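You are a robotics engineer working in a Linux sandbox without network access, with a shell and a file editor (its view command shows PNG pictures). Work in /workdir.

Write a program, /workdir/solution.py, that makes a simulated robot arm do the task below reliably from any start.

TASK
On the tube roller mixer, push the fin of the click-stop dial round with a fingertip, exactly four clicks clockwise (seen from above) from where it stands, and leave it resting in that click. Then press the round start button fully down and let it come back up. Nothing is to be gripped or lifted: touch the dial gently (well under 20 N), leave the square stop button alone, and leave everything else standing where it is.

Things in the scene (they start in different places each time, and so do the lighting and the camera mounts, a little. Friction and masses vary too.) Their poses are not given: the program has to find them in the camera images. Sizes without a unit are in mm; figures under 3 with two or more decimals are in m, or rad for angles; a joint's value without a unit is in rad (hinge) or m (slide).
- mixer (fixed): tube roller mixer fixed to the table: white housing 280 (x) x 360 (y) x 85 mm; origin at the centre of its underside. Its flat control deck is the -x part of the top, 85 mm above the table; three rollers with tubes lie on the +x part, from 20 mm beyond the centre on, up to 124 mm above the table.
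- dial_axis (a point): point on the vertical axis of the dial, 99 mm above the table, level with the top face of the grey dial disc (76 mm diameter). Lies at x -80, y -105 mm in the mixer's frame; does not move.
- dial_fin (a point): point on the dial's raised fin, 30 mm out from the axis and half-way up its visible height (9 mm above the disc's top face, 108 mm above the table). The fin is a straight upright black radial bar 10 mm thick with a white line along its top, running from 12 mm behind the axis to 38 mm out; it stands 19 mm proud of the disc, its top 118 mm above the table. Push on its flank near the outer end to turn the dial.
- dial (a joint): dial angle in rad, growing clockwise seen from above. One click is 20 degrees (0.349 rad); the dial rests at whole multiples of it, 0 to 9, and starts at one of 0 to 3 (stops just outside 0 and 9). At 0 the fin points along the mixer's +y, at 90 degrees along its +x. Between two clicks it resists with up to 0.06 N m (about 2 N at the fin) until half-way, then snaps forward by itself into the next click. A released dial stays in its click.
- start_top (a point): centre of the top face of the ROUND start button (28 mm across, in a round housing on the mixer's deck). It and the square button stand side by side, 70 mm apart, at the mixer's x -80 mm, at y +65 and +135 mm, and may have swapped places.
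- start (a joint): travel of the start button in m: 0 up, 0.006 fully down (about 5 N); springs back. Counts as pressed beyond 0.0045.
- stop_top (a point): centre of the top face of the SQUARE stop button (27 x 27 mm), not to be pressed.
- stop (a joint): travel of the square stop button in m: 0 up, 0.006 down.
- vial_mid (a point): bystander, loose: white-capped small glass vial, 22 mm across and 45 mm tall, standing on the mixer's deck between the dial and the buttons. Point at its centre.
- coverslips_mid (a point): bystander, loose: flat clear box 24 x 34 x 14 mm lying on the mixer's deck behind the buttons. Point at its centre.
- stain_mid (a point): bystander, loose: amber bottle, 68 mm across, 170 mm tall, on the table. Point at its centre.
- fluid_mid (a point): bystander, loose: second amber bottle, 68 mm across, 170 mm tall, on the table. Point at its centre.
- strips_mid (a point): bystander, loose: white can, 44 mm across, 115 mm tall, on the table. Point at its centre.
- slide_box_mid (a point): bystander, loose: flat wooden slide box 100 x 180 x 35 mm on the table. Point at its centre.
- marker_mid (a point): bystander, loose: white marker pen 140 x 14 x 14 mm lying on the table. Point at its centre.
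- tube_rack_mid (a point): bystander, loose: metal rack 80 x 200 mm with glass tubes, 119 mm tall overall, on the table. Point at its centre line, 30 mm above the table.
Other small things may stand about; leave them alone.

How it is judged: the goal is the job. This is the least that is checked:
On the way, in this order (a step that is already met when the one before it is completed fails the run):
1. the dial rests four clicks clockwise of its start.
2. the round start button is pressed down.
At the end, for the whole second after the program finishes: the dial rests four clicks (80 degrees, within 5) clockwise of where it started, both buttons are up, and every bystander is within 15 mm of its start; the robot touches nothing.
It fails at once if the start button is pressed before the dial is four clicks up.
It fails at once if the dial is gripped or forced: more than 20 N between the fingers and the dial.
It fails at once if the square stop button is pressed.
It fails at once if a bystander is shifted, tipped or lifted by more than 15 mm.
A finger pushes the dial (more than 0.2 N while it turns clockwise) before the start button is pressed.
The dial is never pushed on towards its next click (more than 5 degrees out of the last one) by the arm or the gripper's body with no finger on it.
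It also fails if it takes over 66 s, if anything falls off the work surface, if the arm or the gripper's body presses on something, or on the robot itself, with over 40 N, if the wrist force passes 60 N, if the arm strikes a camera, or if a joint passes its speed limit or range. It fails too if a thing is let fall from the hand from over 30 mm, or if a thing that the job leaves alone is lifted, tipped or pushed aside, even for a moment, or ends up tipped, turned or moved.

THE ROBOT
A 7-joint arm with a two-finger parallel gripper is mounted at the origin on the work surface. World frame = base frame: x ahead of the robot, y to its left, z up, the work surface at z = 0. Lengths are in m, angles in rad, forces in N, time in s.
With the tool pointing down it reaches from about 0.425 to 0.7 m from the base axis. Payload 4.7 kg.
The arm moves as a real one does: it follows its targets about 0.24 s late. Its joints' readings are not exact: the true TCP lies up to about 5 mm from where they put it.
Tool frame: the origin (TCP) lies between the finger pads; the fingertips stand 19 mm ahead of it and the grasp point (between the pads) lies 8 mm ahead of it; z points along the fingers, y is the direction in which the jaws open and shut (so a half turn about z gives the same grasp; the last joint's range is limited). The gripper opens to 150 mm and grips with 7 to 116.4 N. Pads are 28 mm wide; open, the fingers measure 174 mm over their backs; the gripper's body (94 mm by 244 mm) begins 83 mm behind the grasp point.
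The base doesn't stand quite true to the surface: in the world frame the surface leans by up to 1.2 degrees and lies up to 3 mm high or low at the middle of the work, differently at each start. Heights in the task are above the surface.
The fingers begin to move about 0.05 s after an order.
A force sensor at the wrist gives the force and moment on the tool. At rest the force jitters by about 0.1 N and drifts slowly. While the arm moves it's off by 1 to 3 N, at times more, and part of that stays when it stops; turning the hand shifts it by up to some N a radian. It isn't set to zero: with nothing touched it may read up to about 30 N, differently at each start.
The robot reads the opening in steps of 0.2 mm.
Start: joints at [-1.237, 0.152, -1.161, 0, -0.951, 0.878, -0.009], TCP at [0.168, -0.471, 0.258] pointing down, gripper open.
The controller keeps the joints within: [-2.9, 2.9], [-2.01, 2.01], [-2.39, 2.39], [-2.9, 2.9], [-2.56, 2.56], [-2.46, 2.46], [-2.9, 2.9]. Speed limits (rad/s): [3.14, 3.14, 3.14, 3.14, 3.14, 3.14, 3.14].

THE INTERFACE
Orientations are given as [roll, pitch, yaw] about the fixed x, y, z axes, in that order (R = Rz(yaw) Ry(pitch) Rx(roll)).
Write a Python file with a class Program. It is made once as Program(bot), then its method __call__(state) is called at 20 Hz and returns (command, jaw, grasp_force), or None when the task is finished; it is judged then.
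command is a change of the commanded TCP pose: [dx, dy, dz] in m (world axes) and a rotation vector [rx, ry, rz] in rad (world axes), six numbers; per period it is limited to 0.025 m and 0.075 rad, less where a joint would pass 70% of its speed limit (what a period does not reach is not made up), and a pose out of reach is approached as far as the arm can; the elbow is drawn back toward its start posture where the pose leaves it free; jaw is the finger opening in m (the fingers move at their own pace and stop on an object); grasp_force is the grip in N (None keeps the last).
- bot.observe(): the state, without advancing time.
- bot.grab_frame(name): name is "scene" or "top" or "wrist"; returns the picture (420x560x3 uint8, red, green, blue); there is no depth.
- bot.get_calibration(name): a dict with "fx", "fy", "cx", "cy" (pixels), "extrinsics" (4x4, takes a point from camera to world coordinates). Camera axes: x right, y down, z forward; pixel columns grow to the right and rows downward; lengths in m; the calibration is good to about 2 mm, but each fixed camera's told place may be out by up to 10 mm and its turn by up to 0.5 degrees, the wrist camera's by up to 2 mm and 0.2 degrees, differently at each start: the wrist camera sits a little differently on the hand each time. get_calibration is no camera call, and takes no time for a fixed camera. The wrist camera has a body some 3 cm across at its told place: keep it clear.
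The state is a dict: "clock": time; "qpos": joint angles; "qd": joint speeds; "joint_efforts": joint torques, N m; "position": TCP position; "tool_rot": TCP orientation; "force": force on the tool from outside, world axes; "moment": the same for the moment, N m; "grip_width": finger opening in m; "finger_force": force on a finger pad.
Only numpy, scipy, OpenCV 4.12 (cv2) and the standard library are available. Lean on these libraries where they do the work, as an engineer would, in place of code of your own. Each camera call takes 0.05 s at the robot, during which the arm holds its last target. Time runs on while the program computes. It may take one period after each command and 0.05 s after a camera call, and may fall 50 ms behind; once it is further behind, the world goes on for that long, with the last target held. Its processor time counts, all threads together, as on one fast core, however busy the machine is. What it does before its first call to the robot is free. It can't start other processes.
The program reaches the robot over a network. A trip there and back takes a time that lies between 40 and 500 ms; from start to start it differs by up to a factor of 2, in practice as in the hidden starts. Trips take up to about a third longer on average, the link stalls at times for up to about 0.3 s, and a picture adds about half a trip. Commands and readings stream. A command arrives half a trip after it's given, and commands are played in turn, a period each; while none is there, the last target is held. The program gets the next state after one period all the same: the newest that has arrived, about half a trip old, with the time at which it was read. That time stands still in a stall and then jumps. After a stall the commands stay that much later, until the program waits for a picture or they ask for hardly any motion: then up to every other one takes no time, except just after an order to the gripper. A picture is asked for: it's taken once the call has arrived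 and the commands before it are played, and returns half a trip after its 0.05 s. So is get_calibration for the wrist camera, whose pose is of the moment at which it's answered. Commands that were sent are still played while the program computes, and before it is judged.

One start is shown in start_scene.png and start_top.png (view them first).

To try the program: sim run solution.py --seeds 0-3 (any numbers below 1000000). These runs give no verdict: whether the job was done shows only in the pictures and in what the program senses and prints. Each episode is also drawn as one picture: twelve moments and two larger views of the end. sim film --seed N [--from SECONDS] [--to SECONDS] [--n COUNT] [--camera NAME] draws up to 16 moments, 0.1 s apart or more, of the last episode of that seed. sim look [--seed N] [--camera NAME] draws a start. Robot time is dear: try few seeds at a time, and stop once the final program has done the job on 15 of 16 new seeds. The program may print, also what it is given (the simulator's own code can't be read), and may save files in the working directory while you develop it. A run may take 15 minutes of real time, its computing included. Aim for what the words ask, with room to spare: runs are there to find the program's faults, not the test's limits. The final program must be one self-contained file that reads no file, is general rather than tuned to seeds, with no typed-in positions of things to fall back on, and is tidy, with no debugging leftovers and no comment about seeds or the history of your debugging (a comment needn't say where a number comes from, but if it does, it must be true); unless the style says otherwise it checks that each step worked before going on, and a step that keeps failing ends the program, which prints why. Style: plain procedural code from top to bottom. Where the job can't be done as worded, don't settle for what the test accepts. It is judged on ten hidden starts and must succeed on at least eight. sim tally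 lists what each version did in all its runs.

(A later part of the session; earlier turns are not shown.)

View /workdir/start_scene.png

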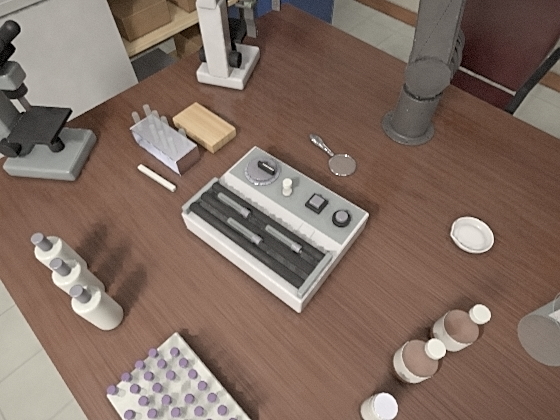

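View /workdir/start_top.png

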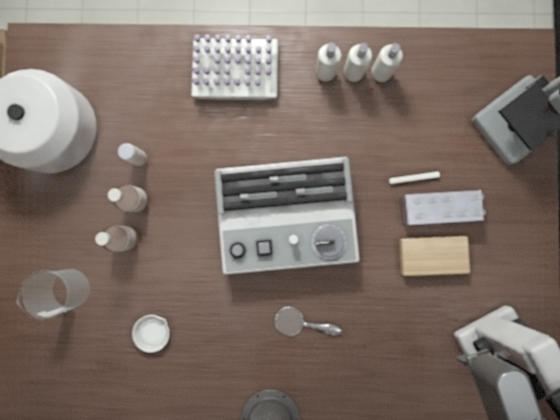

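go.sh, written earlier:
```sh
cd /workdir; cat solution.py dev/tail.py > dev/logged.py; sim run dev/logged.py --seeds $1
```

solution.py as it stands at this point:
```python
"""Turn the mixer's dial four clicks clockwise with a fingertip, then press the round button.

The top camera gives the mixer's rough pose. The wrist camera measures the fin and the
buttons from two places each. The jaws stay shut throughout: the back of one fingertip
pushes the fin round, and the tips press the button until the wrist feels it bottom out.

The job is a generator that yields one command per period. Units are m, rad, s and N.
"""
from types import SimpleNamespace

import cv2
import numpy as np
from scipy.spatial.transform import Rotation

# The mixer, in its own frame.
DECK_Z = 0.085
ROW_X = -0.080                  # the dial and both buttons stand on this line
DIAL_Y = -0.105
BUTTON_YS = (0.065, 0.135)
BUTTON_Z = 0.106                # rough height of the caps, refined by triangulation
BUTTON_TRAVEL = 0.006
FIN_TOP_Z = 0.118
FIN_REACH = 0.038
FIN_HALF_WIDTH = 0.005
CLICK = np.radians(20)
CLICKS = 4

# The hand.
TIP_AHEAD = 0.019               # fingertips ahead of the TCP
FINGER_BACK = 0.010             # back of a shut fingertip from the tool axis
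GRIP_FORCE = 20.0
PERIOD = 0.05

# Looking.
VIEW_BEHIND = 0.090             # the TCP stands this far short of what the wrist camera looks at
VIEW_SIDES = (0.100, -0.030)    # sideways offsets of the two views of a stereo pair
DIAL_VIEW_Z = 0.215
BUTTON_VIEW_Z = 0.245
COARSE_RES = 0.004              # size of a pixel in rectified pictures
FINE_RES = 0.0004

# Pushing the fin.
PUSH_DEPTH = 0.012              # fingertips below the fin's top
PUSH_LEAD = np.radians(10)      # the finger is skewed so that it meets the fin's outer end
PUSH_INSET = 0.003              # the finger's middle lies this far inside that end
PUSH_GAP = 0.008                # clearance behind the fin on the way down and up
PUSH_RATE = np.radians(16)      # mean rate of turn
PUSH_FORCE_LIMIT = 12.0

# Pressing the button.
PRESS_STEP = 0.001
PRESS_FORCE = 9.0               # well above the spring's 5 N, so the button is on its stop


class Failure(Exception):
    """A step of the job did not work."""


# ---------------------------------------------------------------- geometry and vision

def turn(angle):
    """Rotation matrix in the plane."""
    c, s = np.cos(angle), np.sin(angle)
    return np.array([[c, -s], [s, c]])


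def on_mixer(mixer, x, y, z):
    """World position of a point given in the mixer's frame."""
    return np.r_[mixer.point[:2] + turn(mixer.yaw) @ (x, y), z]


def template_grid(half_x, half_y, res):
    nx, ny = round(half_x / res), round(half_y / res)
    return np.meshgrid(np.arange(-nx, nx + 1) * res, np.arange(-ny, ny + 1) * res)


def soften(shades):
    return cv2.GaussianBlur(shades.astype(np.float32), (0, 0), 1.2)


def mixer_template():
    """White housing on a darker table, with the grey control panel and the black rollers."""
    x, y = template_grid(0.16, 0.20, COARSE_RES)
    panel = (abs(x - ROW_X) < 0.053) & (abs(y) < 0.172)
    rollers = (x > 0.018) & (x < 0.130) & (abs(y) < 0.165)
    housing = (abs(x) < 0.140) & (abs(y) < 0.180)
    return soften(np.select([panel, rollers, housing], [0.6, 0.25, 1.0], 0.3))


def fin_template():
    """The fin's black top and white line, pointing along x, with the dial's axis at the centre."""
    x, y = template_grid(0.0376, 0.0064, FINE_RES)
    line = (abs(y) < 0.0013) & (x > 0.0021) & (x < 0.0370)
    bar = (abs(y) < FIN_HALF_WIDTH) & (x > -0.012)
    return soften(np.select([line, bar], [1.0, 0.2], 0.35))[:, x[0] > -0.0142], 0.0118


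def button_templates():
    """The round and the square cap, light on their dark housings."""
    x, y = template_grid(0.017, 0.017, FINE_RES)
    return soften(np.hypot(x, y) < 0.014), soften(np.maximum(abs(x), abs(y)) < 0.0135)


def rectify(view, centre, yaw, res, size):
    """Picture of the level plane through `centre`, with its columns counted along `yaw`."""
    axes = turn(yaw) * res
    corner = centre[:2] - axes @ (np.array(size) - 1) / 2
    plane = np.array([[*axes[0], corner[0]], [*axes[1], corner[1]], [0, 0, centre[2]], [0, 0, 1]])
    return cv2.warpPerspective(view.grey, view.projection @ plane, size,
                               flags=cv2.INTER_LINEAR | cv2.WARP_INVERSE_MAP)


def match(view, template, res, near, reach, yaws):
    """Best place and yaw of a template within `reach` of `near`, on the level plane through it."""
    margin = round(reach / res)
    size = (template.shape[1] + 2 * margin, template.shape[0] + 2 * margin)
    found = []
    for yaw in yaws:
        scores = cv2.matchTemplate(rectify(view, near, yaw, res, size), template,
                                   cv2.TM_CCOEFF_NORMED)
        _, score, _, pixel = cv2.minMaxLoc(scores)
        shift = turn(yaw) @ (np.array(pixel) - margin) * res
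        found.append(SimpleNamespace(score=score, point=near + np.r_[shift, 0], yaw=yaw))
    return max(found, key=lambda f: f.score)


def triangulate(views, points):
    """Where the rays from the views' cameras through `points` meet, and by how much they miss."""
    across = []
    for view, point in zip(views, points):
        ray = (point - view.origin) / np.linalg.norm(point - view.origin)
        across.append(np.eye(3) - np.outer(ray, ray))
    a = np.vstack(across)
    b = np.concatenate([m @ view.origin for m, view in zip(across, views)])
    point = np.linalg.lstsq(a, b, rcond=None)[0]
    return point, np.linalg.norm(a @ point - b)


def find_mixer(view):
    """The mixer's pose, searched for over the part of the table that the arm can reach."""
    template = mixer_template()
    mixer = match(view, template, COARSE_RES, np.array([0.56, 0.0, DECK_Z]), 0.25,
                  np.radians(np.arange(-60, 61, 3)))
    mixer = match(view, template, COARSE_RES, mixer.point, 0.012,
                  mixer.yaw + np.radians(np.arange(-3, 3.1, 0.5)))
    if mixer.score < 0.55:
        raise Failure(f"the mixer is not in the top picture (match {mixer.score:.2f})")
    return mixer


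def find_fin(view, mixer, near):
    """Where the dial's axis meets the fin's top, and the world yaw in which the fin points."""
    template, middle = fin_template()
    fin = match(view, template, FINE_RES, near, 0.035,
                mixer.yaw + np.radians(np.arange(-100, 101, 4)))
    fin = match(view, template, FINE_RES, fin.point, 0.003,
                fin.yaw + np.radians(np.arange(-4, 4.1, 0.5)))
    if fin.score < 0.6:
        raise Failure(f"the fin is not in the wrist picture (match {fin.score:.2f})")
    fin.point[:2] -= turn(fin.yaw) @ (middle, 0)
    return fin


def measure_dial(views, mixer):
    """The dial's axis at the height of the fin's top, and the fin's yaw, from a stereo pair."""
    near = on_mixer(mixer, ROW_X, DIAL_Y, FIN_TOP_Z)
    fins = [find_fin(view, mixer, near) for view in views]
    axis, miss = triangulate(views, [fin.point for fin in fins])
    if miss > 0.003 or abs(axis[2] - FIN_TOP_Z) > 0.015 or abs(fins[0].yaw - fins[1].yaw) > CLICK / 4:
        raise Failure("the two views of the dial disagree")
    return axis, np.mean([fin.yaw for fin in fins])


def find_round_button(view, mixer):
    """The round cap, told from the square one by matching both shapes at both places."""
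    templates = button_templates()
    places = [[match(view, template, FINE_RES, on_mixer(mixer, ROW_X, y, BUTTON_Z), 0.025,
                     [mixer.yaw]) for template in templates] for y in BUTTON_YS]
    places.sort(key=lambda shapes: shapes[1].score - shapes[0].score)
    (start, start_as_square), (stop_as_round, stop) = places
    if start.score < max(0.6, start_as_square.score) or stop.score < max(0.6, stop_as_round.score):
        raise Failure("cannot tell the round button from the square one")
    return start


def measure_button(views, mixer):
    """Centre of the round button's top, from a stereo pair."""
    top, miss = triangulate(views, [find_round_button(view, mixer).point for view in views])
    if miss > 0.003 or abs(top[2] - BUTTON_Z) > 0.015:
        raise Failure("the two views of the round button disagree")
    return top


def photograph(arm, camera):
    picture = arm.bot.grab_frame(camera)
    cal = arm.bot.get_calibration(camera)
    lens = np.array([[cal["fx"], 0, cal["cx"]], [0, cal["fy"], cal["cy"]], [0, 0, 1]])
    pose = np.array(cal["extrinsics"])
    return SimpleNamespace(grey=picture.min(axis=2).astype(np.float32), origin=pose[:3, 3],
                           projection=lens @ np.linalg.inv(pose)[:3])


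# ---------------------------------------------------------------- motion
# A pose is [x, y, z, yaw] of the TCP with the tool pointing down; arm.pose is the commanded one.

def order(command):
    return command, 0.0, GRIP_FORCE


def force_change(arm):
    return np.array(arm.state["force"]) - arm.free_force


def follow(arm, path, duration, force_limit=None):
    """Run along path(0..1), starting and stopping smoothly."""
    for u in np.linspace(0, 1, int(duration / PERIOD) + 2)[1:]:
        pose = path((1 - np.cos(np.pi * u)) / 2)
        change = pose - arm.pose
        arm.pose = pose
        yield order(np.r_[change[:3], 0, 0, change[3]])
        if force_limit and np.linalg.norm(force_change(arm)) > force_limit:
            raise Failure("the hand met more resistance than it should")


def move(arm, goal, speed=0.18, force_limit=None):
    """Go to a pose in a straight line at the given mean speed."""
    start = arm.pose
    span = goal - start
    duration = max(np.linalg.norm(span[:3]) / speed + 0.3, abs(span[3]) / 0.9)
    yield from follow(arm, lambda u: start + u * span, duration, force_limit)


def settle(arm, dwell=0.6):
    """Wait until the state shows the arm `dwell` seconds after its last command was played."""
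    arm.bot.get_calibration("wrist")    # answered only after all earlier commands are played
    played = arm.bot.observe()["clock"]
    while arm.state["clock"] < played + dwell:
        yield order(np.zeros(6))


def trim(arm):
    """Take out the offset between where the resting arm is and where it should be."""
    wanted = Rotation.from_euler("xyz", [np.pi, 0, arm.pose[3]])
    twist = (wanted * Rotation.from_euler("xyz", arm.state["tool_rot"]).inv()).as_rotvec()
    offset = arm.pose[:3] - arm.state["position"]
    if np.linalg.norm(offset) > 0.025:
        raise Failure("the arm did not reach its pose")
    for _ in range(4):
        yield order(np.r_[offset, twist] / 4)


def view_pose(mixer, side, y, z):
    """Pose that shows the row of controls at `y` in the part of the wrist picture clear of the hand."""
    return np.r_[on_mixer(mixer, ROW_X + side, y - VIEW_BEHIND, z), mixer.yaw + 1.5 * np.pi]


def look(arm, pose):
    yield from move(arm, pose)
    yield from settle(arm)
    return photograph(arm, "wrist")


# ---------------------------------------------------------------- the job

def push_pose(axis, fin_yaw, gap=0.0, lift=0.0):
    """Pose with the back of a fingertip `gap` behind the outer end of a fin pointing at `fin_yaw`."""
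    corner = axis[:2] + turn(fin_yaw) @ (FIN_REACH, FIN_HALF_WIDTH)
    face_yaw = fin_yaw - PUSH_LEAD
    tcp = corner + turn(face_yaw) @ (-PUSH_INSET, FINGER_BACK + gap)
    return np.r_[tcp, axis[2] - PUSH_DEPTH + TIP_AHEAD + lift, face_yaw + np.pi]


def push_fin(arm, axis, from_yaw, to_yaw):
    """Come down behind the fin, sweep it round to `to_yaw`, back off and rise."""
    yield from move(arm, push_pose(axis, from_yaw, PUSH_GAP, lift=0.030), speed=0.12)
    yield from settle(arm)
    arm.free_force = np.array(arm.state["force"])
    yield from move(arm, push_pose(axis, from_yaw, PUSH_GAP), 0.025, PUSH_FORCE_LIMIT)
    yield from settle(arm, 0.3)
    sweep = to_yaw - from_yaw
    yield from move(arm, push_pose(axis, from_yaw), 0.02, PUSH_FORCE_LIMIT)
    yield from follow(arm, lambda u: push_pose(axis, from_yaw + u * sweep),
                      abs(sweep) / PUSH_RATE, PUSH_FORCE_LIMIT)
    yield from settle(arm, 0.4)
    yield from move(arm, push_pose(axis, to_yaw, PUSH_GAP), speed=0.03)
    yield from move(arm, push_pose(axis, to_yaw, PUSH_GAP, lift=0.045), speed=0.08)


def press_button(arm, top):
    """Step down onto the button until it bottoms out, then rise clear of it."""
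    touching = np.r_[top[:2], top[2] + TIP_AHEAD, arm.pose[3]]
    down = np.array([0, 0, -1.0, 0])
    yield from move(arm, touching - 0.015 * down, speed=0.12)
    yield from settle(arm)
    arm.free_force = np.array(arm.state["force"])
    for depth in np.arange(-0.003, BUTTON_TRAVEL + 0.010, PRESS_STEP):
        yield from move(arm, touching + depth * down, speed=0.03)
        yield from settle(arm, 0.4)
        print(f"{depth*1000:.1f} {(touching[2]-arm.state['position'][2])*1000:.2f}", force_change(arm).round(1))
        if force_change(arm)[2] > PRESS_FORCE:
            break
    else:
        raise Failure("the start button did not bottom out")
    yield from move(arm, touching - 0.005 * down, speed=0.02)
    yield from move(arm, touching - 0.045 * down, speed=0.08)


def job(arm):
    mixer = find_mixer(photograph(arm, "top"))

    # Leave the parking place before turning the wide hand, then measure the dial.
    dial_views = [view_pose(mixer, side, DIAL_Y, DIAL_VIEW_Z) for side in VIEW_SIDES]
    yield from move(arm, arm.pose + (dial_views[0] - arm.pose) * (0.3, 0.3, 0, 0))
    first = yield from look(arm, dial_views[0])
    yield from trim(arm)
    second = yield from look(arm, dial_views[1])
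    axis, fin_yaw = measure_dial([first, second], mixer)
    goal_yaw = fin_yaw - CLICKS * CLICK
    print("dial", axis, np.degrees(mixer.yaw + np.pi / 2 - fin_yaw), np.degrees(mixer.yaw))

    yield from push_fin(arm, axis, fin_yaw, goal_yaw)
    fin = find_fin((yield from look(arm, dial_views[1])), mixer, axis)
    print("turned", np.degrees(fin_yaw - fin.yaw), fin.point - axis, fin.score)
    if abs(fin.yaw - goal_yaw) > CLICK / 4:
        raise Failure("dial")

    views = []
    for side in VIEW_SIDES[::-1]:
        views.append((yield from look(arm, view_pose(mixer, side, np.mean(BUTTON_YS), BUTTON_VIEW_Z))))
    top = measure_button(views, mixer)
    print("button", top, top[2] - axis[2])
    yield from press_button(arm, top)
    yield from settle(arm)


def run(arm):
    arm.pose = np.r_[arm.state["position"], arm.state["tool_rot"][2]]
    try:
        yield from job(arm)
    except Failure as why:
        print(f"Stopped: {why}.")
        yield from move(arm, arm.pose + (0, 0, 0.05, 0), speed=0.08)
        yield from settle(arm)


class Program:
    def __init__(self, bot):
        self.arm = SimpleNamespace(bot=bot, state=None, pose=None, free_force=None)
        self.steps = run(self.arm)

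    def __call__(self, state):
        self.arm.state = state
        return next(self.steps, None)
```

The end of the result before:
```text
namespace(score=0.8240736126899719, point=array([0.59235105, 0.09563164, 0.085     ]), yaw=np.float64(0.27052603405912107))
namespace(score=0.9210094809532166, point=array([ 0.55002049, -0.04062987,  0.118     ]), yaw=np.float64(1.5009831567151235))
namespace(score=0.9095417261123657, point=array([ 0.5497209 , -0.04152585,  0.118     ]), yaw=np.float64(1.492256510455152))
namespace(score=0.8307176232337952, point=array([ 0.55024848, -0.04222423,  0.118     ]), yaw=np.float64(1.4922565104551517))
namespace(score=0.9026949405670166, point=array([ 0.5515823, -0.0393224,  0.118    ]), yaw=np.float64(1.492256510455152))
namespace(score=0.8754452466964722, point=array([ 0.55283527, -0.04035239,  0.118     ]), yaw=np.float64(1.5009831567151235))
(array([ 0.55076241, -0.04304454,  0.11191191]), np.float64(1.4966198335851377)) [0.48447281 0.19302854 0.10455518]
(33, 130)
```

```bash
cd /workdir; bash dev/go.sh 1; cat > dev/plot.py <<'E'
import sys,pickle,glob,os,numpy as np
np.set_printoptions(precision=1,suppress=True,linewidth=170)
f=sys.argv[1] if len(sys.argv)>1 else max(glob.glob('dev/log_*.pkl'),key=os.path.getmtime)
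log,V=pickle.load(open(f,'rb'))
for i,(st,p,n) in enumerate(log):
    if 'push_fin' in n and i%2==0: print(round(st['clock'],2),n[3:],st['position']*1000,(st['position']-p[:3])*1000,round(np.degrees(st['tool_rot'][2])%360,1),st['force'])
E
python3 dev/plot.py
```

```text
seed 1: ran (30.43 s, 0.32 s of it while the program computed)
  peaks (forces smoothed over 0.04 s; joint_speed as a share of its limit): {'wrist_N': 4.64, 'joint_speed': 0.49}
  printed:
    dial [ 0.54963217 -0.04257913  0.12102717] 20.499999999999996 15.5
    turned 79.5 [6.11144179e-05 1.23007085e-03 0.00000000e+00] 0.876550555229187
    Stopped: cannot tell the round button from the square one.
    /workdir/dev/log_2214344.pkl
seed 1 drawn, picture: /workdir/pics/film_3_1.png
1 run
8.17 ['move', 'follow'] [ 538.6 -122.1  215.1] [ 0.2 -1.9  0.8] 285.4 [-0.3 -9.6 -3.2]
8.27 ['move', 'follow'] [ 538.6 -122.1  215.1] [ 0.5 -6.   2.7] 285.4 [-0.4 -9.6 -3.3]
8.37 ['move', 'follow'] [ 538.7 -122.2  215.1] [  1.1 -12.6   5.9] 285.4 [-0.2 -9.7 -2.8]
8.47 ['move', 'follow'] [ 538.3 -122.   214.2] [  1.4 -21.4   9.3] 284.7 [-0.1 -9.6 -3.3]
8.57 ['move', 'follow'] [ 537.7 -118.5  212.3] [  1.5 -28.5  12.4] 283.6 [ 0.2 -9.5 -3.5]
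8.67 ['move', 'follow'] [ 537.4 -112.8  209.7] [  2.1 -34.8  15.6] 282.3 [-0.9 -9.6 -3.5]
8.77 ['move', 'follow'] [ 537.  -104.8  206. ] [  2.6 -39.5  18. ] 280.3 [  0.2 -10.   -3.2]
8.87 ['move', 'follow'] [536.4 -95.1 201.4] [  3.  -42.6  19.5] 277.9 [ -0.6 -10.6  -3.3]
8.97 ['move', 'follow'] [535.6 -83.  195.7] [  3.1 -42.9  19.7] 274.8 [ -0.7 -10.5  -3.6]
9.07 ['move', 'follow'] [534.9 -71.9 190.5] [  3.2 -43.3  19.9] 272.0 [ 0.3 -9.5 -3.5]
9.17 ['move', 'follow'] [533.9 -59.5 184.5] [  2.9 -40.6  18.7] 268.8 [ 0.2 -9.2 -3.4]
9.27 ['move', 'follow'] [532.7 -47.3 178.7] [  2.3 -36.2  16.6] 265.7 [ 0.4 -8.8 -3.5]
9.37 ['move', 'follow'] [531.4 -35.8 173.2] [  1.4 -30.2  13.7] 262.7 [  0.3 -10.   -3.3]
9.47 ['move', 'follow'] [530.2 -25.4 168.3] [  0.3 -22.5  10.1] 260.2 [-0.  -8.3 -3.7]
9.57 ['settle'] [529.1 -15.9 164.2] [ -0.7 -13.3   6.2] 258.2 [ 0.9 -8.4 -2.7]
9.72 ['settle'] [527.9  -3.4 160.2] [-1.9 -0.8  2.2] 256.6 [ 0.7 -8.9 -3.4]
9.82 ['settle'] [528.7  -2.4 159.1] [-1.1  0.1  1. ] 255.7 [ 1.3 -9.1 -2.9]
9.93 ['settle'] [529.2  -2.7 158.6] [-0.6 -0.2  0.6] 255.2 [ 0.7 -9.4 -3.5]
10.03 ['settle'] [529.5  -2.7 158.4] [-0.3 -0.2  0.3] 255.0 [ 1.  -9.5 -3.4]
10.12 ['settle'] [529.6  -2.7 158.3] [-0.2 -0.2  0.3] 255.0 [ 1.  -9.2 -3.1]
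10.22 ['move', 'follow'] [529.7  -2.7 158.2] [-0.1 -0.1  0.3] 255.0 [ 1.  -9.2 -3.2]
10.32 ['move', 'follow'] [529.8  -2.7 158.3] [ 0.  -0.2  0.9] 254.9 [ 1.  -9.2 -3.2]
10.43 ['move', 'follow'] [529.9  -2.7 158.3] [ 0.1 -0.2  2.1] 254.9 [ 1.  -9.2 -3.2]
10.53 ['move', 'follow'] [530.   -2.7 158.3] [ 0.2 -0.2  3.9] 254.9 [ 1.  -9.3 -3.4]
10.63 ['move', 'follow'] [529.8  -2.7 157.6] [ 0.  -0.2  5.4] 254.9 [ 1.2 -9.3 -3.7]
10.72 ['move', 'follow'] [529.8  -2.7 156.8] [-0.  -0.2  7.1] 254.9 [ 0.7 -9.3 -3.3]
10.82 ['move', 'follow'] [530.1  -2.7 155.6] [ 0.3 -0.1  8.8] 254.9 [ 0.7 -8.7 -3. ]
10.93 ['move', 'follow'] [530.1  -2.7 154. ] [ 0.3 -0.2 10.2] 254.9 [ 1.2 -9.1 -3.1]
11.03 ['move', 'follow'] [530.2  -2.7 152.2] [ 0.4 -0.2 11.4] 254.9 [ 0.6 -9.4 -3. ]
11.12 ['move', 'follow'] [530.3  -3.2 150. ] [ 0.5 -0.6 12.1] 254.9 [ 0.9 -9.2 -2.9]
11.22 ['move', 'follow'] [530.2  -3.1 146.4] [ 0.4 -0.6 11.3] 254.9 [ 0.8 -8.8 -3.2]
11.32 ['move', 'follow'] [530.   -3.1 142.9] [ 0.2 -0.6 10.2] 254.9 [ 0.9 -8.5 -3.3]
11.43 ['move', 'follow'] [530.   -3.1 139.3] [ 0.2 -0.6  8.6] 254.9 [ 0.6 -9.5 -3.7]
11.53 ['move', 'follow'] [529.9  -3.1 136.7] [ 0.1 -0.6  7.4] 254.9 [ 1.1 -9.6 -3.6]
11.62 ['move', 'follow'] [529.9  -3.1 134.1] [ 0.1 -0.6  5.8] 254.9 [ 0.8 -9.4 -3.4]
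11.72 ['move', 'follow'] [529.9  -3.1 132. ] [ 0.1 -0.6  4. ] 254.9 [ 0.8 -9.7 -3.2]
11.88 ['settle'] [529.9  -3.1 129.7] [ 0.1 -0.6  1.6] 254.9 [ 0.7 -9.1 -3.1]
11.98 ['settle'] [529.9  -3.1 128.9] [ 0.1 -0.6  0.9] 254.9 [ 1.2 -9.6 -3.4]
12.08 ['settle'] [529.9  -3.1 128.5] [ 0.1 -0.6  0.5] 254.9 [ 1.1 -9.3 -3.5]
12.18 ['move', 'follow'] [529.9  -3.1 128.3] [-0.2 -0.5  0.3] 254.9 [ 1.  -9.3 -3.2]
12.28 ['move', 'follow'] [529.9  -3.1 128.3] [-1.1 -0.3  0.2] 254.9 [ 1.  -9.2 -3.3]
12.39 ['move', 'follow'] [529.9  -3.1 128.1] [-2.6  0.1  0.1] 254.9 [ 1.2 -9.4 -3.1]
12.48 ['move', 'follow'] [529.8  -3.3 127.6] [-4.3  0.4 -0.4] 254.9 [ 0.7 -9.1 -2.9]
12.58 ['move', 'follow'] [530.1  -3.7 126.5] [-5.5  0.4 -1.5] 254.9 [ 1.3 -8.9 -3. ]
12.68 ['move', 'follow'] [530.1  -4.  124.9] [-6.7  0.4 -3.1] 254.9 [ 0.8 -9.1 -3. ]
12.78 ['move', 'follow'] [531.6  -4.4 124.8] [-5.9  0.2 -3.2] 254.9 [ 0.6 -9.4 -3.2]
12.88 ['follow'] [534.1  -4.8 126.3] [-3.5 -0.2 -1.7] 254.9 [ 1.4 -9.2 -3.1]
12.98 ['follow'] [535.6  -5.1 127.1] [-2.  -0.5 -1. ] 254.9 [ 1.3 -9.6 -3. ]
13.08 ['follow'] [536.5  -5.2 127.5] [-1.3 -0.7 -0.5] 254.9 [ 0.8 -8.9 -3.4]
13.18 ['follow'] [536.8  -5.3 127.6] [-1.3 -0.9 -0.4] 254.9 [ 0.6 -8.9 -3.5]
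13.28 ['follow'] [537.1  -5.3 127.7] [-1.5 -1.  -0.3] 254.8 [ 0.6 -8.7 -3.8]
13.38 ['follow'] [537.3  -5.3 127.8] [-1.8 -1.1 -0.2] 254.5 [ 0.3 -8.4 -3.9]
13.48 ['follow'] [537.6  -5.1 127.8] [-2.1 -1.1 -0.2] 254.1 [-0.2 -9.  -4.2]
13.58 ['follow'] [538.   -5.  127.8] [-2.4 -1.2 -0.2] 253.5 [-0.6 -8.8 -4.5]
13.68 ['follow'] [538.4  -4.8 127.8] [-2.8 -1.2 -0.2] 252.8 [-0.  -9.  -4.9]
13.78 ['follow'] [539.   -4.7 127.8] [-3.1 -1.2 -0.2] 252.0 [-0.5 -8.9 -4.8]
13.88 ['follow'] [539.7  -4.5 127.8] [-3.4 -1.2 -0.2] 251.0 [-0.3 -9.1 -5.1]
13.98 ['follow'] [540.6  -4.4 127.8] [-3.5 -1.3 -0.2] 250.0 [-0.6 -7.8 -4.9]
14.08 ['follow'] [542.3  -4.4 128.2] [-3.1 -1.5  0.2] 248.7 [ 0.8 -8.4 -4.2]
14.18 ['follow'] [544.6  -4.6 129.1] [-2.  -1.8  1.1] 247.3 [ 2.7 -9.5 -2.2]
14.29 ['follow'] [544.9  -4.6 128.8] [-3.  -1.9  0.7] 245.6 [ 1.1 -9.  -3. ]
14.38 ['follow'] [545.5  -4.6 128.5] [-3.8 -1.9  0.5] 244.1 [ 1.2 -9.3 -2.8]
14.48 ['follow'] [546.6  -4.6 128.4] [-4.2 -1.9  0.3] 242.3 [ 1.1 -8.6 -3.8]
14.59 ['follow'] [547.9  -4.6 128.3] [-4.3 -1.8  0.3] 240.3 [ 1.5 -8.9 -3.6]
14.68 ['follow'] [549.   -4.6 128.3] [-4.8 -1.7  0.3] 238.5 [ 1.4 -8.9 -3. ]
14.79 ['follow'] [550.2  -4.5 128.3] [-5.2 -1.4  0.3] 236.3 [ 1.5 -8.6 -2.6]
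14.88 ['follow'] [551.3  -4.5 128.3] [-5.7 -1.1  0.3] 234.4 [ 1.  -8.  -1.5]
14.98 ['follow'] [552.7  -4.5 128.3] [-5.9 -0.8  0.2] 232.2 [ 0.8 -8.3 -1.8]
15.08 ['follow'] [554.5  -4.7 128.2] [-5.8 -0.6  0.2] 229.9 [ 1.6 -9.5 -2.4]
15.19 ['follow'] [556.9  -4.8 128.3] [-5.1 -0.1  0.3] 227.4 [ 2.  -9.6 -4. ]
15.28 ['follow'] [558.3  -4.8 128.3] [-5.2  0.4  0.3] 225.3 [ 2.2 -8.8 -3.6]
15.38 ['follow'] [560.   -4.9 128.3] [-5.2  1.   0.2] 222.9 [  3.  -10.3  -3. ]
15.48 ['follow'] [561.6  -4.9 128.3] [-5.2  1.7  0.2] 220.5 [  2.4 -10.1  -2.9]
15.53 ['follow'] [562.4  -4.9 128.2] [-5.9  2.5  0.2] 219.3 [ 2.4 -9.2 -3.3]
15.68 ['follow'] [564.1  -4.9 128.1] [-5.7  3.3  0.1] 215.7 [ 1.5 -9.1 -3.6]
15.78 ['follow'] [565.2  -5.1 128. ] [-6.  4.  0.] 213.5 [ 1.5 -8.9 -3.3]
15.88 ['follow'] [566.5  -5.6 128. ] [-6.1  4.4 -0. ] 211.3 [ 1.1 -8.9 -2.6]
15.98 ['follow'] [568.1  -6.3 128. ] [-5.8  4.6 -0. ] 209.0 [ 1.7 -9.6 -2.7]
16.08 ['follow'] [570.3  -7.4 128.1] [-4.9  4.6  0. ] 206.6 [  2.8 -10.9  -4.1]
16.18 ['follow'] [571.8  -8.2 128.2] [-4.5  4.7  0.2] 204.4 [ 2.4 -9.2 -3. ]
16.29 ['follow'] [573.3  -9.3 128.2] [-4.   4.7  0.1] 201.7 [ 3.4 -9.7 -3.1]
16.38 ['follow'] [574.5 -10.1 128.2] [-3.9  4.8  0.1] 199.6 [  3.5 -10.1  -3.1]
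16.48 ['follow'] [575.6 -11.  128.1] [-3.7  4.9  0.1] 197.3 [ 2.6 -9.8 -3.4]
16.59 ['follow'] [576.7 -11.8 128.1] [-3.5  5.1  0.1] 195.0 [ 2.6 -8.8 -3. ]
16.68 ['follow'] [577.6 -12.6 128.1] [-3.3  5.3  0.1] 193.1 [ 3.  -8.8 -2.3]
16.78 ['follow'] [578.5 -13.5 128.1] [-3.1  5.3  0.1] 191.0 [ 2.9 -8.7 -3. ]
16.89 ['follow'] [579.6 -14.7 128.1] [-2.6  4.9  0.1] 188.9 [ 3.6 -9.9 -2.9]
16.98 ['follow'] [580.6 -15.9 128.1] [-2.1  4.5  0.1] 187.2 [  3.3 -10.8  -2.6]
17.09 ['follow'] [581.4 -17.3 128.1] [-1.9  3.8  0.1] 185.3 [  3.6 -10.7  -3.5]
17.18 ['follow'] [581.9 -18.5 128.1] [-1.8  3.3  0.1] 183.8 [  3.9 -10.5  -3.5]
17.28 ['follow'] [582.5 -19.7 128.1] [-1.5  2.6  0.1] 182.3 [  4.  -11.3  -3.5]
17.39 ['follow'] [583.  -20.8 128.1] [-1.3  2.1  0.1] 180.8 [  3.7 -11.6  -4. ]
17.48 ['follow'] [583.3 -21.5 128.1] [-1.2  1.8  0.1] 179.7 [  4.1 -10.5  -3.5]
17.58 ['follow'] [583.7 -22.  128.1] [-1.   1.6  0.1] 178.6 [  3.6 -10.   -3.3]
17.68 ['follow'] [584.  -22.5 128.1] [-0.8  1.4  0.1] 177.7 [ 3.2 -9.8 -3. ]
17.78 ['follow'] [584.3 -23.  128.1] [-0.6  1.   0.1] 176.9 [ 3.5 -9.6 -3.1]
17.88 ['follow'] [584.5 -23.4 128.1] [-0.4  0.7  0.1] 176.2 [ 3.8 -9.5 -2.7]
18.08 ['settle'] [584.8 -24.5 128.1] [-0.1 -0.4  0.1] 175.3 [ 3.6 -9.7 -3.2]
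18.18 ['settle'] [584.9 -24.7 128.1] [-0.  -0.7  0.1] 175.1 [ 3.4 -9.8 -3. ]
18.27 ['settle'] [584.9 -24.8 128.1] [-0.  -0.7  0.1] 175.0 [ 3.5 -9.9 -3.1]
18.38 ['settle'] [585.  -24.8 128.1] [ 0.  -0.8  0.1] 175.0 [ 3.2 -9.9 -3.1]
18.49 ['move', 'follow'] [585.  -24.9 128.1] [-0.  -1.3  0.1] 174.9 [  3.1 -10.   -3.1]
18.58 ['move', 'follow'] [585.  -24.9 128.1] [-0.2 -2.8  0.1] 174.9 [  3.2 -10.   -3.2]
18.68 ['move', 'follow'] [585.  -24.9 128.1] [-0.3 -4.8  0.1] 174.9 [  3.2 -10.1  -3.1]
18.78 ['move', 'follow'] [585.  -24.9 128.1] [-0.5 -6.8  0.1] 174.8 [ 2.8 -9.9 -3.1]
18.89 ['move', 'follow'] [585.  -24.8 128.1] [-0.5 -8.2  0.1] 174.7 [  2.7 -10.9  -2.9]
18.98 ['move', 'follow'] [585.2 -23.3 128.1] [-0.4 -7.2  0.1] 174.7 [  2.5 -10.1  -3.3]
19.09 ['move', 'follow'] [585.6 -21.1 128.2] [-0.  -5.  -1.2] 174.8 [  3.6 -11.3  -3.5]
19.18 ['move', 'follow'] [585.9 -19.5 128.4] [ 0.3 -3.4 -4.9] 174.8 [  3.4 -11.5  -3.3]
19.27 ['move', 'follow'] [586.  -18.4 128.5] [  0.4  -2.3 -10.8] 174.9 [  4.6 -11.4  -3.6]
19.38 ['move', 'follow'] [586.1 -17.6 129.6] [  0.4  -1.5 -17. ] 174.9 [  4.2 -11.4  -3.6]
19.48 ['move', 'follow'] [586.7 -17.2 132.2] [  1.1  -1.2 -22.2] 174.9 [  3.5 -11.7  -3.8]
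19.58 ['move', 'follow'] [587.  -17.1 136.2] [  1.4  -1.  -25.6] 174.9 [  3.9 -11.6  -3.6]
19.68 ['move', 'follow'] [586.1 -17.  141.2] [  0.5  -0.9 -26.6] 174.9 [  2.8 -11.8  -4. ]
19.77 ['move', 'follow'] [586.  -17.  148.2] [  0.3  -0.9 -23.4] 174.9 [  4.8 -12.6  -3.4]
19.88 ['move', 'follow'] [586.3 -17.  157.1] [  0.7  -0.9 -15.9] 174.9 [  4.2 -11.4  -2.9]
```

```bash
cd /workdir; cat > dev/t1.py <<'E'
import sys;sys.path.insert(0,'.')
from solution import *
import pickle,glob,os
np.set_printoptions(precision=4,suppress=True,linewidth=170)
f=sys.argv[1] if len(sys.argv)>1 else max(glob.glob('dev/log_*.pkl'),key=os.path.getmtime)
log,V=pickle.load(open(f,'rb'));V=[SimpleNamespace(**v[2]) for v in V]
m=find_mixer(V[0])
for v in V[1:4]: print(find_fin(v,m,on_mixer(m,ROW_X,DIAL_Y,FIN_TOP_Z)),v.origin)
for v in V[4:6]:
  for y in BUTTON_YS: print([match(v,t,FINE_RES,on_mixer(m,ROW_X,y,BUTTON_Z),.025,[m.yaw]) for t in button_templates()])
im=[v.grey for v in V];im+=[im[0]*0]*(9-len(im))
cv2.imwrite('m.png',np.vstack([np.hstack(im[i*3:i*3+3]) for i in range(2)]).astype(np.uint8))
E
python3 dev/t1.py
```

View /workdir/m.png

```text
namespace(score=0.8189431428909302, point=array([ 0.5487, -0.0426,  0.118 ]), yaw=np.float64(1.4835298641951802)) [ 0.635  -0.0222  0.4068]
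namespace(score=0.8587401509284973, point=array([ 0.5501, -0.0426,  0.118 ]), yaw=np.float64(1.4835298641951802)) [ 0.508  -0.0545  0.3979]
namespace(score=0.8804700970649719, point=array([ 0.5503, -0.0414,  0.118 ]), yaw=np.float64(0.10471975511965975)) [ 0.5078 -0.0554  0.3981]
[namespace(score=0.5601489543914795, point=array([0.5025, 0.1261, 0.106 ]), yaw=np.float64(0.27052603405912107)), namespace(score=0.5000253319740295, point=array([0.5024, 0.1265, 0.106 ]), yaw=np.float64(0.27052603405912107))]
[namespace(score=0.9070630073547363, point=array([0.4854, 0.1895, 0.106 ]), yaw=np.float64(0.27052603405912107)), namespace(score=0.7314566373825073, point=array([0.485 , 0.1894, 0.106 ]), yaw=np.float64(0.27052603405912107))]
[namespace(score=0.8244924545288086, point=array([0.5033, 0.1218, 0.106 ]), yaw=np.float64(0.27052603405912107)), namespace(score=0.9686264991760254, point=array([0.5033, 0.1218, 0.106 ]), yaw=np.float64(0.27052603405912107))]
[namespace(score=0.7823846340179443, point=array([0.4841, 0.1895, 0.106 ]), yaw=np.float64(0.27052603405912107)), namespace(score=0.6313080787658691, point=array([0.484 , 0.1899, 0.106 ]), yaw=np.float64(0.27052603405912107))]
```

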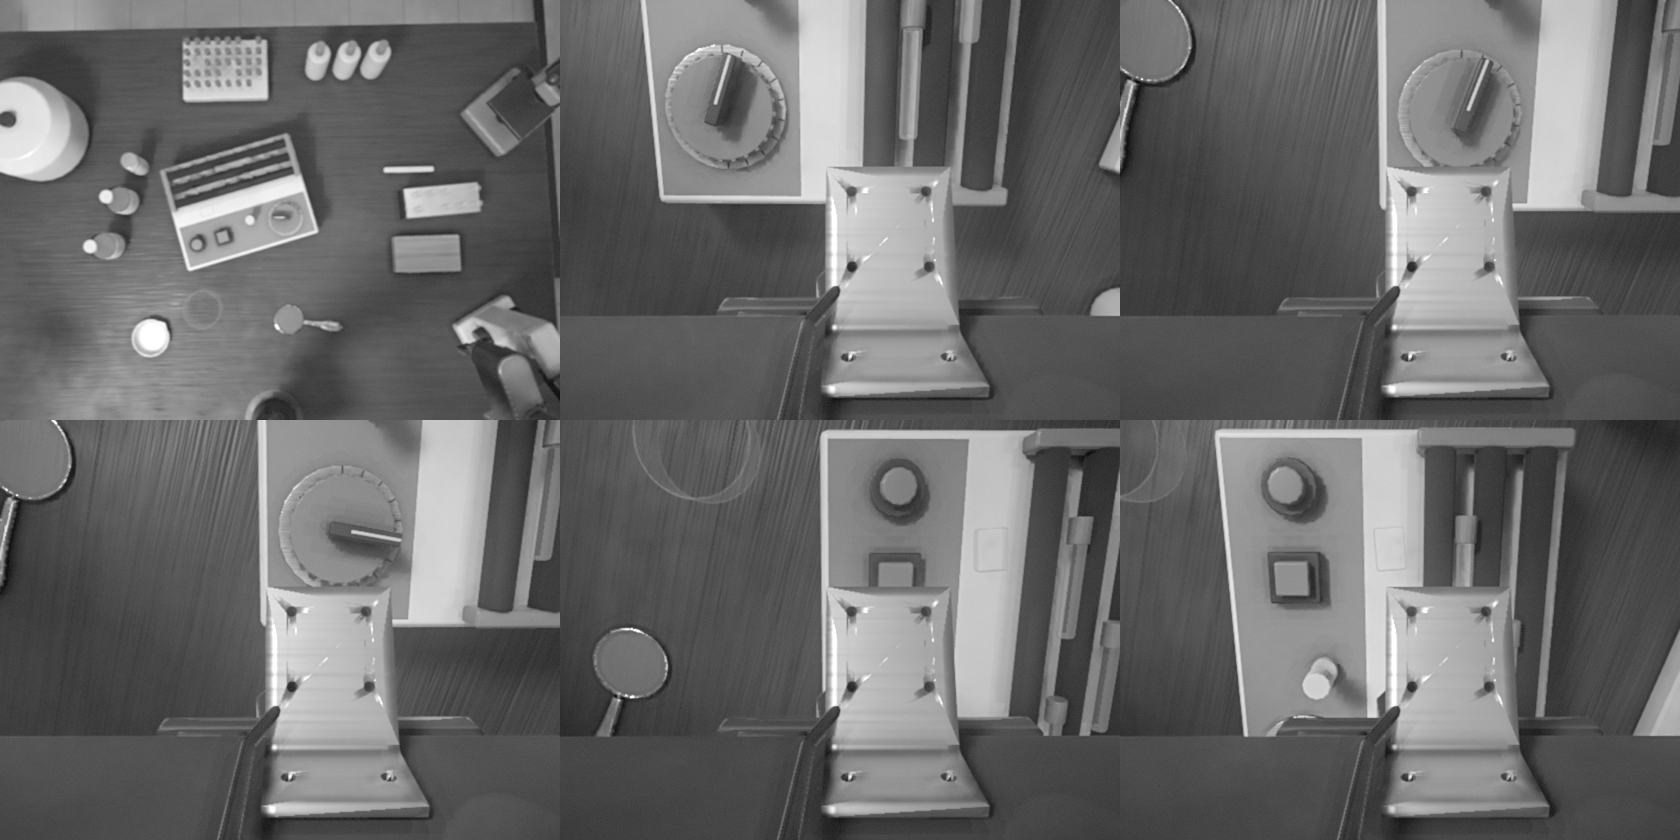

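```bash
cd /workdir; python3 - <<'E'
s=open('solution.py').read()
s=s.replace("VIEW_BEHIND = 0.090 ","VIEW_BEHIND = 0.095 ").replace("(0.100, -0.030) ","(0.100, -0.050) ").replace("BUTTON_VIEW_Z = 0.245","BUTTON_VIEW_Z = 0.260")
s=s.replace("view_pose(mixer, side, DIAL_Y, DIAL_VIEW_Z) for","view_pose(mixer, side, DIAL_Y + 0.013, DIAL_VIEW_Z) for")
s=s.replace("""    goal_yaw = fin_yaw - CLICKS * CLICK
""","""    goal_yaw = fin_yaw - CLICKS * CLICK
    mixer.point += axis - on_mixer(mixer, ROW_X, DIAL_Y, FIN_TOP_Z)
""")
s=s.replace("look(arm, dial_views[1])), mixer, axis)","look(arm, view_pose(mixer, 0, DIAL_Y, DIAL_VIEW_Z))), mixer, axis)")
open('solution.py','w').write(s)
E
bash dev/go.sh 1-2
```

```text
seed 1: ran (40.75 s, 0.27 s of it while the program computed)
  peaks (forces smoothed over 0.04 s; joint_speed as a share of its limit): {'wrist_N': 13.44, 'joint_speed': 0.49}
  printed:
    dial [ 0.54976633 -0.04252727  0.12149382] 20.25 15.5
    turned 79.75 [0.00016554 0.00043691 0.        ] 0.8525481224060059
    button [0.4851368  0.18932223 0.10778507] -0.013708749941128931
    -3.0 -3.90 [-0.2 -0.2  1.8]
    -2.0 -2.28 [-0.7 -0.3  2.4]
    -1.0 -1.40 [-0.4 -0.1  3. ]
    0.0 -0.49 [-0.8 -0.2  3.5]
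    1.0 0.38 [-0.9 -0.3  4.3]
    2.0 1.27 [-0.8 -0.2  4.7]
    3.0 1.99 [-1.4 -0.3  6.2]
    4.0 2.11 [-2.1 -0.7 10.6]
    /workdir/dev/log_2215299.pkl
seed 2: ran (42.85 s, 0.28 s of it while the program computed)
  peaks (forces smoothed over 0.04 s; joint_speed as a share of its limit): {'wrist_N': 12.53, 'joint_speed': 0.48}
  printed:
    dial [ 0.46765941 -0.12269269  0.11724978] 39.75 -13.999999999999998
    turned 80.25 [-0.00014244 -0.00044498  0.        ] 0.84784996509552
    button [0.52625313 0.11101708 0.10867059] -0.00857918589584418
    -3.0 -3.66 [-0.1 -0.  -0.1]
    -2.0 -2.25 [-0.1  0.2  2.1]
    -1.0 -1.36 [-0.2  0.4  2.6]
    0.0 -0.47 [-0.4  0.2  3. ]
    1.0 0.35 [-0.3  0.4  3.4]
    2.0 1.23 [-0.3  0.5  3.9]
    3.0 2.09 [-0.3  0.5  4.5]
    4.0 2.70 [-0.4  0.3  6.2]
    5.0 2.80 [-0.5  0.5  9.4]
    /workdir/dev/log_2215303.pkl
seed 1 drawn, picture: /workdir/pics/film_5_1.png
seed 2 drawn, picture: /workdir/pics/film_5_2.png
2 run
```

```bash
cd /workdir; python3 - <<'E'
s=open('solution.py').read()
i=s.index("# ---------------------------------------------------------------- the job")
s=s[:i]+'''# ---------------------------------------------------------------- the job

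def recover(arm, why):
    """Say what went wrong and lift the fingers clear of the controls."""
    print(f"At {arm.state['clock']:.1f} s: {why}.")
    yield from move(arm, np.r_[arm.pose[:2], max(arm.pose[2], CLEAR_Z), arm.pose[3]], speed=0.08)


def with_retries(arm, step, *args):
    for _ in range(TRIES - 1):
        try:
            return (yield from step(arm, *args))
        except Failure as why:
            yield from recover(arm, why)
    return (yield from step(arm, *args))


def survey_mixer(arm):
    yield order(np.zeros(6))
    return find_mixer(photograph(arm, "top"))


def survey_dial(arm, mixer):
    views = []
    for side in VIEW_SIDES:
        views.append((yield from look(arm, view_pose(mixer, side, DIAL_Y + 0.010, DIAL_VIEW_Z))))
    return measure_dial(views, mixer)


def survey_button(arm, mixer):
    views = []
    for side in VIEW_SIDES[::-1]:
        pose = view_pose(mixer, side, np.mean(BUTTON_YS), BUTTON_VIEW_Z)
        views.append((yield from look(arm, pose)))
    return measure_button(views, mixer)


def push_pose(axis, fin_yaw, sense, gap=0.0, lift=0.0):
    """Pose with the back of a fingertip `gap` behind the outer end of a fin pointing at `fin_yaw`.

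    `sense` is 1 for a clockwise push and -1 for a push back.
    """
    corner = axis[:2] + turn(fin_yaw) @ (FIN_REACH, sense * FIN_HALF_WIDTH)
    face_yaw = fin_yaw - sense * PUSH_SKEW
    tcp = corner + turn(face_yaw) @ (-PUSH_INSET, sense * (FINGER_BACK + gap))
    return np.r_[tcp, axis[2] - PUSH_DEPTH + TIP_AHEAD + lift, face_yaw + np.pi]


def push_fin(arm, axis, from_yaw, to_yaw, short):
    """Come down behind the fin, sweep it round until `short` of `to_yaw`, back off and rise."""
    sense = np.sign(from_yaw - to_yaw)
    end_yaw = to_yaw + sense * short
    sweep = end_yaw - from_yaw
    yield from hover(arm, push_pose(axis, from_yaw, sense, PUSH_GAP, lift=0.030))
    yield from move(arm, push_pose(axis, from_yaw, sense, PUSH_GAP), 0.025, PUSH_FORCE_LIMIT)
    yield from move(arm, push_pose(axis, from_yaw, sense), 0.008, PUSH_FORCE_LIMIT)
    yield from follow(arm, lambda u: push_pose(axis, from_yaw + u * sweep, sense),
                      abs(sweep) / PUSH_RATE, PUSH_FORCE_LIMIT)
    yield from settle(arm, 0.4)
    yield from move(arm, push_pose(axis, end_yaw, sense, PUSH_GAP, lift=0.003), speed=0.02)
    yield from move(arm, push_pose(axis, end_yaw, sense, PUSH_GAP, lift=0.045), speed=0.08)


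def turn_dial(arm, mixer, axis, fin_yaw):
    """Push the dial on by four clicks, and see that it rests there."""
    goal_yaw = fin_yaw - CLICKS * CLICK
    for attempt in range(TRIES):
        if attempt:
            axis, fin_yaw = yield from with_retries(arm, survey_dial, mixer)
        try:
            if abs(fin_yaw - goal_yaw) > CLICK_TOLERANCE:
                yield from push_fin(arm, axis, fin_yaw, goal_yaw, 0.0 if attempt else PUSH_SHORT)
            view = yield from look(arm, view_pose(mixer, 0.0, DIAL_Y, DIAL_VIEW_Z))
            to_go = find_fin(view, mixer, axis).yaw - goal_yaw
            if abs(to_go) > CLICK_TOLERANCE:
                raise Failure(f"the dial has {np.degrees(to_go):.0f} degrees to go")
            print(f"The dial rests {np.degrees(CLICKS * CLICK - to_go):.1f} degrees on.")
            return
        except Failure as why:
            yield from recover(arm, why)
    raise Failure("the dial would not come to rest four clicks on")


def press_button(arm, mixer):
    """Step down onto the round button until it bottoms out, then let it come back up."""
    top = yield from survey_button(arm, mixer)
    up = np.array([0, 0, 1.0, 0])
    touching = np.r_[top, arm.pose[3]] + TIP_AHEAD * up
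    yield from hover(arm, touching + 0.018 * up)

    free_z = arm.state["position"][2]
    for height in np.arange(PRESS_FROM, -BUTTON_TRAVEL - 0.010, -PRESS_STEP):
        yield from move(arm, touching + height * up, speed=0.03)
        yield from settle(arm, 0.35)
        z, force = arm.state["position"][2], force_change(arm)[2]
        if force < SPRING_FORCE:
            free_z = z
        if force > PRESS_FORCE:
            break
    else:
        raise Failure("the start button did not bottom out")
    if free_z - z < BUTTON_TRAVEL / 2:
        raise Failure("the fingertips met something that does not give like the button")
    print(f"The start button bottomed out under {force:.1f} N.")

    # With the fingertips most of the way back up, the spring must still be pushing on them.
    yield from move(arm, np.r_[touching[:2], z + 0.004, touching[3]], speed=0.02)
    yield from settle(arm, 0.35)
    if force_change(arm)[2] < SPRING_FORCE:
        raise Failure("the start button did not follow the fingertips up")
    yield from move(arm, np.r_[touching[:2], CLEAR_Z, touching[3]], speed=0.06)


def job(arm):
    arm.pose = np.r_[arm.state["position"], arm.state["tool_rot"][2]]
    try:
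        mixer = yield from with_retries(arm, survey_mixer)

        # Leave the parking place, with its tall neighbours, before turning the wide hand.
        yield from move(arm, arm.pose + np.r_[0.25 * (mixer.point[:2] - arm.pose[:2]), 0, 0])
        axis, fin_yaw = yield from with_retries(arm, survey_dial, mixer)
        mixer.point += axis - on_mixer(mixer, ROW_X, DIAL_Y, FIN_TOP_Z)

        yield from turn_dial(arm, mixer, axis, fin_yaw)
        yield from with_retries(arm, press_button, mixer)
        print("Done.")
    except Failure as why:
        yield from recover(arm, f"giving up, {why}")
    yield from settle(arm)


class Program:
    def __init__(self, bot):
        self.arm = SimpleNamespace(bot=bot, state=None, pose=None, free_force=None)
        self.steps = job(self.arm)

    def __call__(self, state):
        self.arm.state = state
        return next(self.steps, None)
'''
i=s.index("def trim(arm):");j=s.index("def view_pose")
s=s[:i]+'''def hover(arm, goal):
    """Come to rest exactly at a pose in free air, and zero the force reading there."""
    yield from move(arm, goal, speed=0.11)
    yield from settle(arm, 0.8)
    wanted = Rotation.from_euler("xyz", [np.pi, 0, goal[3]])
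    twist = (wanted * Rotation.from_euler("xyz", arm.state["tool_rot"]).inv()).as_rotvec()
    offset = goal[:3] - arm.state["position"]
    if np.linalg.norm(offset) > 0.025:
        raise Failure("the arm did not reach its pose")
    if np.linalg.norm(offset) > 0.002 or np.linalg.norm(twist) > 0.01:
        for _ in range(10):
            yield order(np.r_[offset, twist] / 10)
        yield from settle(arm, 0.8)
    arm.free_force = np.array(arm.state["force"])


'''+s[j:]
s=s.replace("PUSH_LEAD = np","PUSH_SKEW = np")
s=s.replace("""CLICKS = 4
""","""CLICKS = 4
CLICK_TOLERANCE = np.radians(5)
""")
s=s.replace("""PERIOD = 0.05
""","""CLEAR_Z = 0.180                 # TCP height at which the fingers clear all that is on the mixer
PERIOD = 0.05
TRIES = 3
""")
s=s.replace("""PUSH_RATE =""","""PUSH_SHORT = np.radians(2)      # the last bit is left to the click's own snap
PUSH_RATE =""")
s=s.replace("""PRESS_STEP = 0.001
""","""PRESS_FROM = 0.005              # first stop above the measured top
PRESS_STEP = 0.0015
SPRING_FORCE = 1.0              # more than this means that the tips are on the button
""")
s=s.replace("abs(fins[0].yaw - fins[1].yaw) > CLICK / 4","abs(fins[0].yaw - fins[1].yaw) > CLICK_TOLERANCE")
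open('solution.py','w').write(s)
E
cat >> dev/tail.py <<'E'

_md=measure_dial; _mb=measure_button; _ff=find_fin; _fm=find_mixer
def find_mixer(v):
    m=_fm(v); print('  mixer',m.point[:2].round(3),round(np.degrees(m.yaw),1),round(m.score,2)); return m
def measure_dial(views,m):
    a,y=_md(views,m); fs=[_ff(v,m,on_mixer(m,ROW_X,DIAL_Y,FIN_TOP_Z)) for v in views]
    print('  dial',a.round(4),'angle',round(np.degrees(m.yaw+np.pi/2-y),1),'top err',((a-on_mixer(m,ROW_X,DIAL_Y,FIN_TOP_Z))*1000).round(0),[round(f.score,2) for f in fs],'miss',round(triangulate(views,[f.point for f in fs])[1]*1000,1)); return a,y
def measure_button(views,m):
    print('  scores',[[[round(match(v,t,FINE_RES,on_mixer(m,ROW_X,y,BUTTON_Z),.025,[m.yaw]).score,2) for t in button_templates()] for y in BUTTON_YS] for v in views])
    t=_mb(views,m); print('  button',t.round(4),'miss',round(triangulate(views,[find_round_button(v,m).point for v in views])[1]*1000,1)); return t
E
cat > dev/touch.py <<'E'

_td=turn_dial
def turn_dial(arm,mixer,axis,fin_yaw):
    up=np.array([0,0,1.,0]);t=np.r_[axis,arm.pose[3]]+TIP_AHEAD*up
    yield from hover(arm,t+.02*up)
    for h in np.arange(.006,-.008,-.0015):
        yield from move(arm,t+h*up,.03); yield from settle(arm,.3)
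        if force_change(arm)[2]>2: break
    print('  TOUCH fin top minus stereo, mm',round((arm.state['position'][2]-t[2])*1000,1),force_change(arm).round(1))
    yield from move(arm,t+.02*up,.05)
    yield from _td(arm,mixer,axis,fin_yaw)
E
cat solution.py dev/tail.py dev/touch.py > dev/touching.py; sim run dev/touching.py --seeds 3-6
```

```text
seed 3: ran (50.58 s, 0.53 s of it while the program computed)
  peaks (forces smoothed over 0.04 s; joint_speed as a share of its limit): {'wrist_N': 15.32, 'joint_speed': 0.47}
  printed:
      mixer [ 0.547 -0.053] 3.0 0.85
      dial [ 0.4743 -0.1577  0.1152] angle 59.8 top err [ 2.  4. -3.] [0.84, 0.85] miss 0.3
      TOUCH fin top minus stereo, mm 1.6 [-0.3  0.4  8.9]
    The dial rests 80.3 degrees on.
      scores [[[0.84, 0.96], [0.82, 0.66]], [[0.84, 0.95], [0.88, 0.7]]]
      button [0.4631 0.0828 0.1024] miss 0.3
    The start button bottomed out under 12.7 N.
    Done.
    /workdir/dev/log_2216866.pkl
seed 4: ran (48.94 s, 0.53 s of it while the program computed)
  peaks (forces smoothed over 0.04 s; joint_speed as a share of its limit): {'wrist_N': 13.3, 'joint_speed': 0.47}
  printed:
      mixer [0.64  0.004] -14.5 0.87
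      dial [ 0.5438 -0.0794  0.1222] angle 60.0 top err [ 8. -1.  4.] [0.88, 0.95] miss 0.2
      TOUCH fin top minus stereo, mm 3.0 [-1.8  0.2  8.5]
    The dial rests 80.5 degrees on.
      scores [[[0.84, 0.97], [0.91, 0.73]], [[0.81, 0.92], [0.85, 0.64]]]
      button [0.6026 0.1536 0.1051] miss 0.3
    The start button bottomed out under 10.8 N.
    Done.
    /workdir/dev/log_2216867.pkl
seed 5: ran (49.1 s, 0.52 s of it while the program computed)
  peaks (forces smoothed over 0.04 s; joint_speed as a share of its limit): {'wrist_N': 14.95, 'joint_speed': 0.49}
  printed:
      mixer [0.63  0.058] -8.0 0.8
      dial [ 0.5386 -0.0394  0.1189] angle 19.5 top err [ 2. -4.  1.] [0.83, 0.9] miss 0.4
      TOUCH fin top minus stereo, mm 1.9 [-0.4 -0.2  2.1]
    The dial rests 79.5 degrees on.
      scores [[[0.92, 0.75], [0.83, 0.97]], [[0.85, 0.68], [0.79, 0.9]]]
      button [0.5601 0.1303 0.1078] miss 0.3
    The start button bottomed out under 12.2 N.
    Done.
    /workdir/dev/log_2216882.pkl
seed 6: ran (51.96 s, 0.44 s of it while the program computed)
  peaks (forces smoothed over 0.04 s; joint_speed as a share of its limit): {'wrist_N': 12.45, 'joint_speed': 0.5}
  printed:
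      mixer [ 0.598 -0.03 ] -4.0 0.85
      dial [ 0.5153 -0.1281  0.1261] angle 0.5 top err [4. 1. 8.] [0.68, 0.9] miss 1.2
      TOUCH fin top minus stereo, mm -1.6 [-0.9  0.3  5.1]
    The dial rests 80.0 degrees on.
      scores [[[0.96, 0.78], [0.81, 0.97]], [[0.88, 0.69], [0.84, 0.96]]]
      button [0.5278 0.0417 0.1113] miss 0.0
    The start button bottomed out under 9.2 N.
    Done.
    /workdir/dev/log_2216897.pkl
seed 3 drawn, picture: /workdir/pics/film_9_3.png
seed 4 drawn, picture: /workdir/pics/film_9_4.png
seed 5 drawn, picture: /workdir/pics/film_9_5.png
seed 6 drawn, picture: /workdir/pics/film_9_6.png
4 run
```

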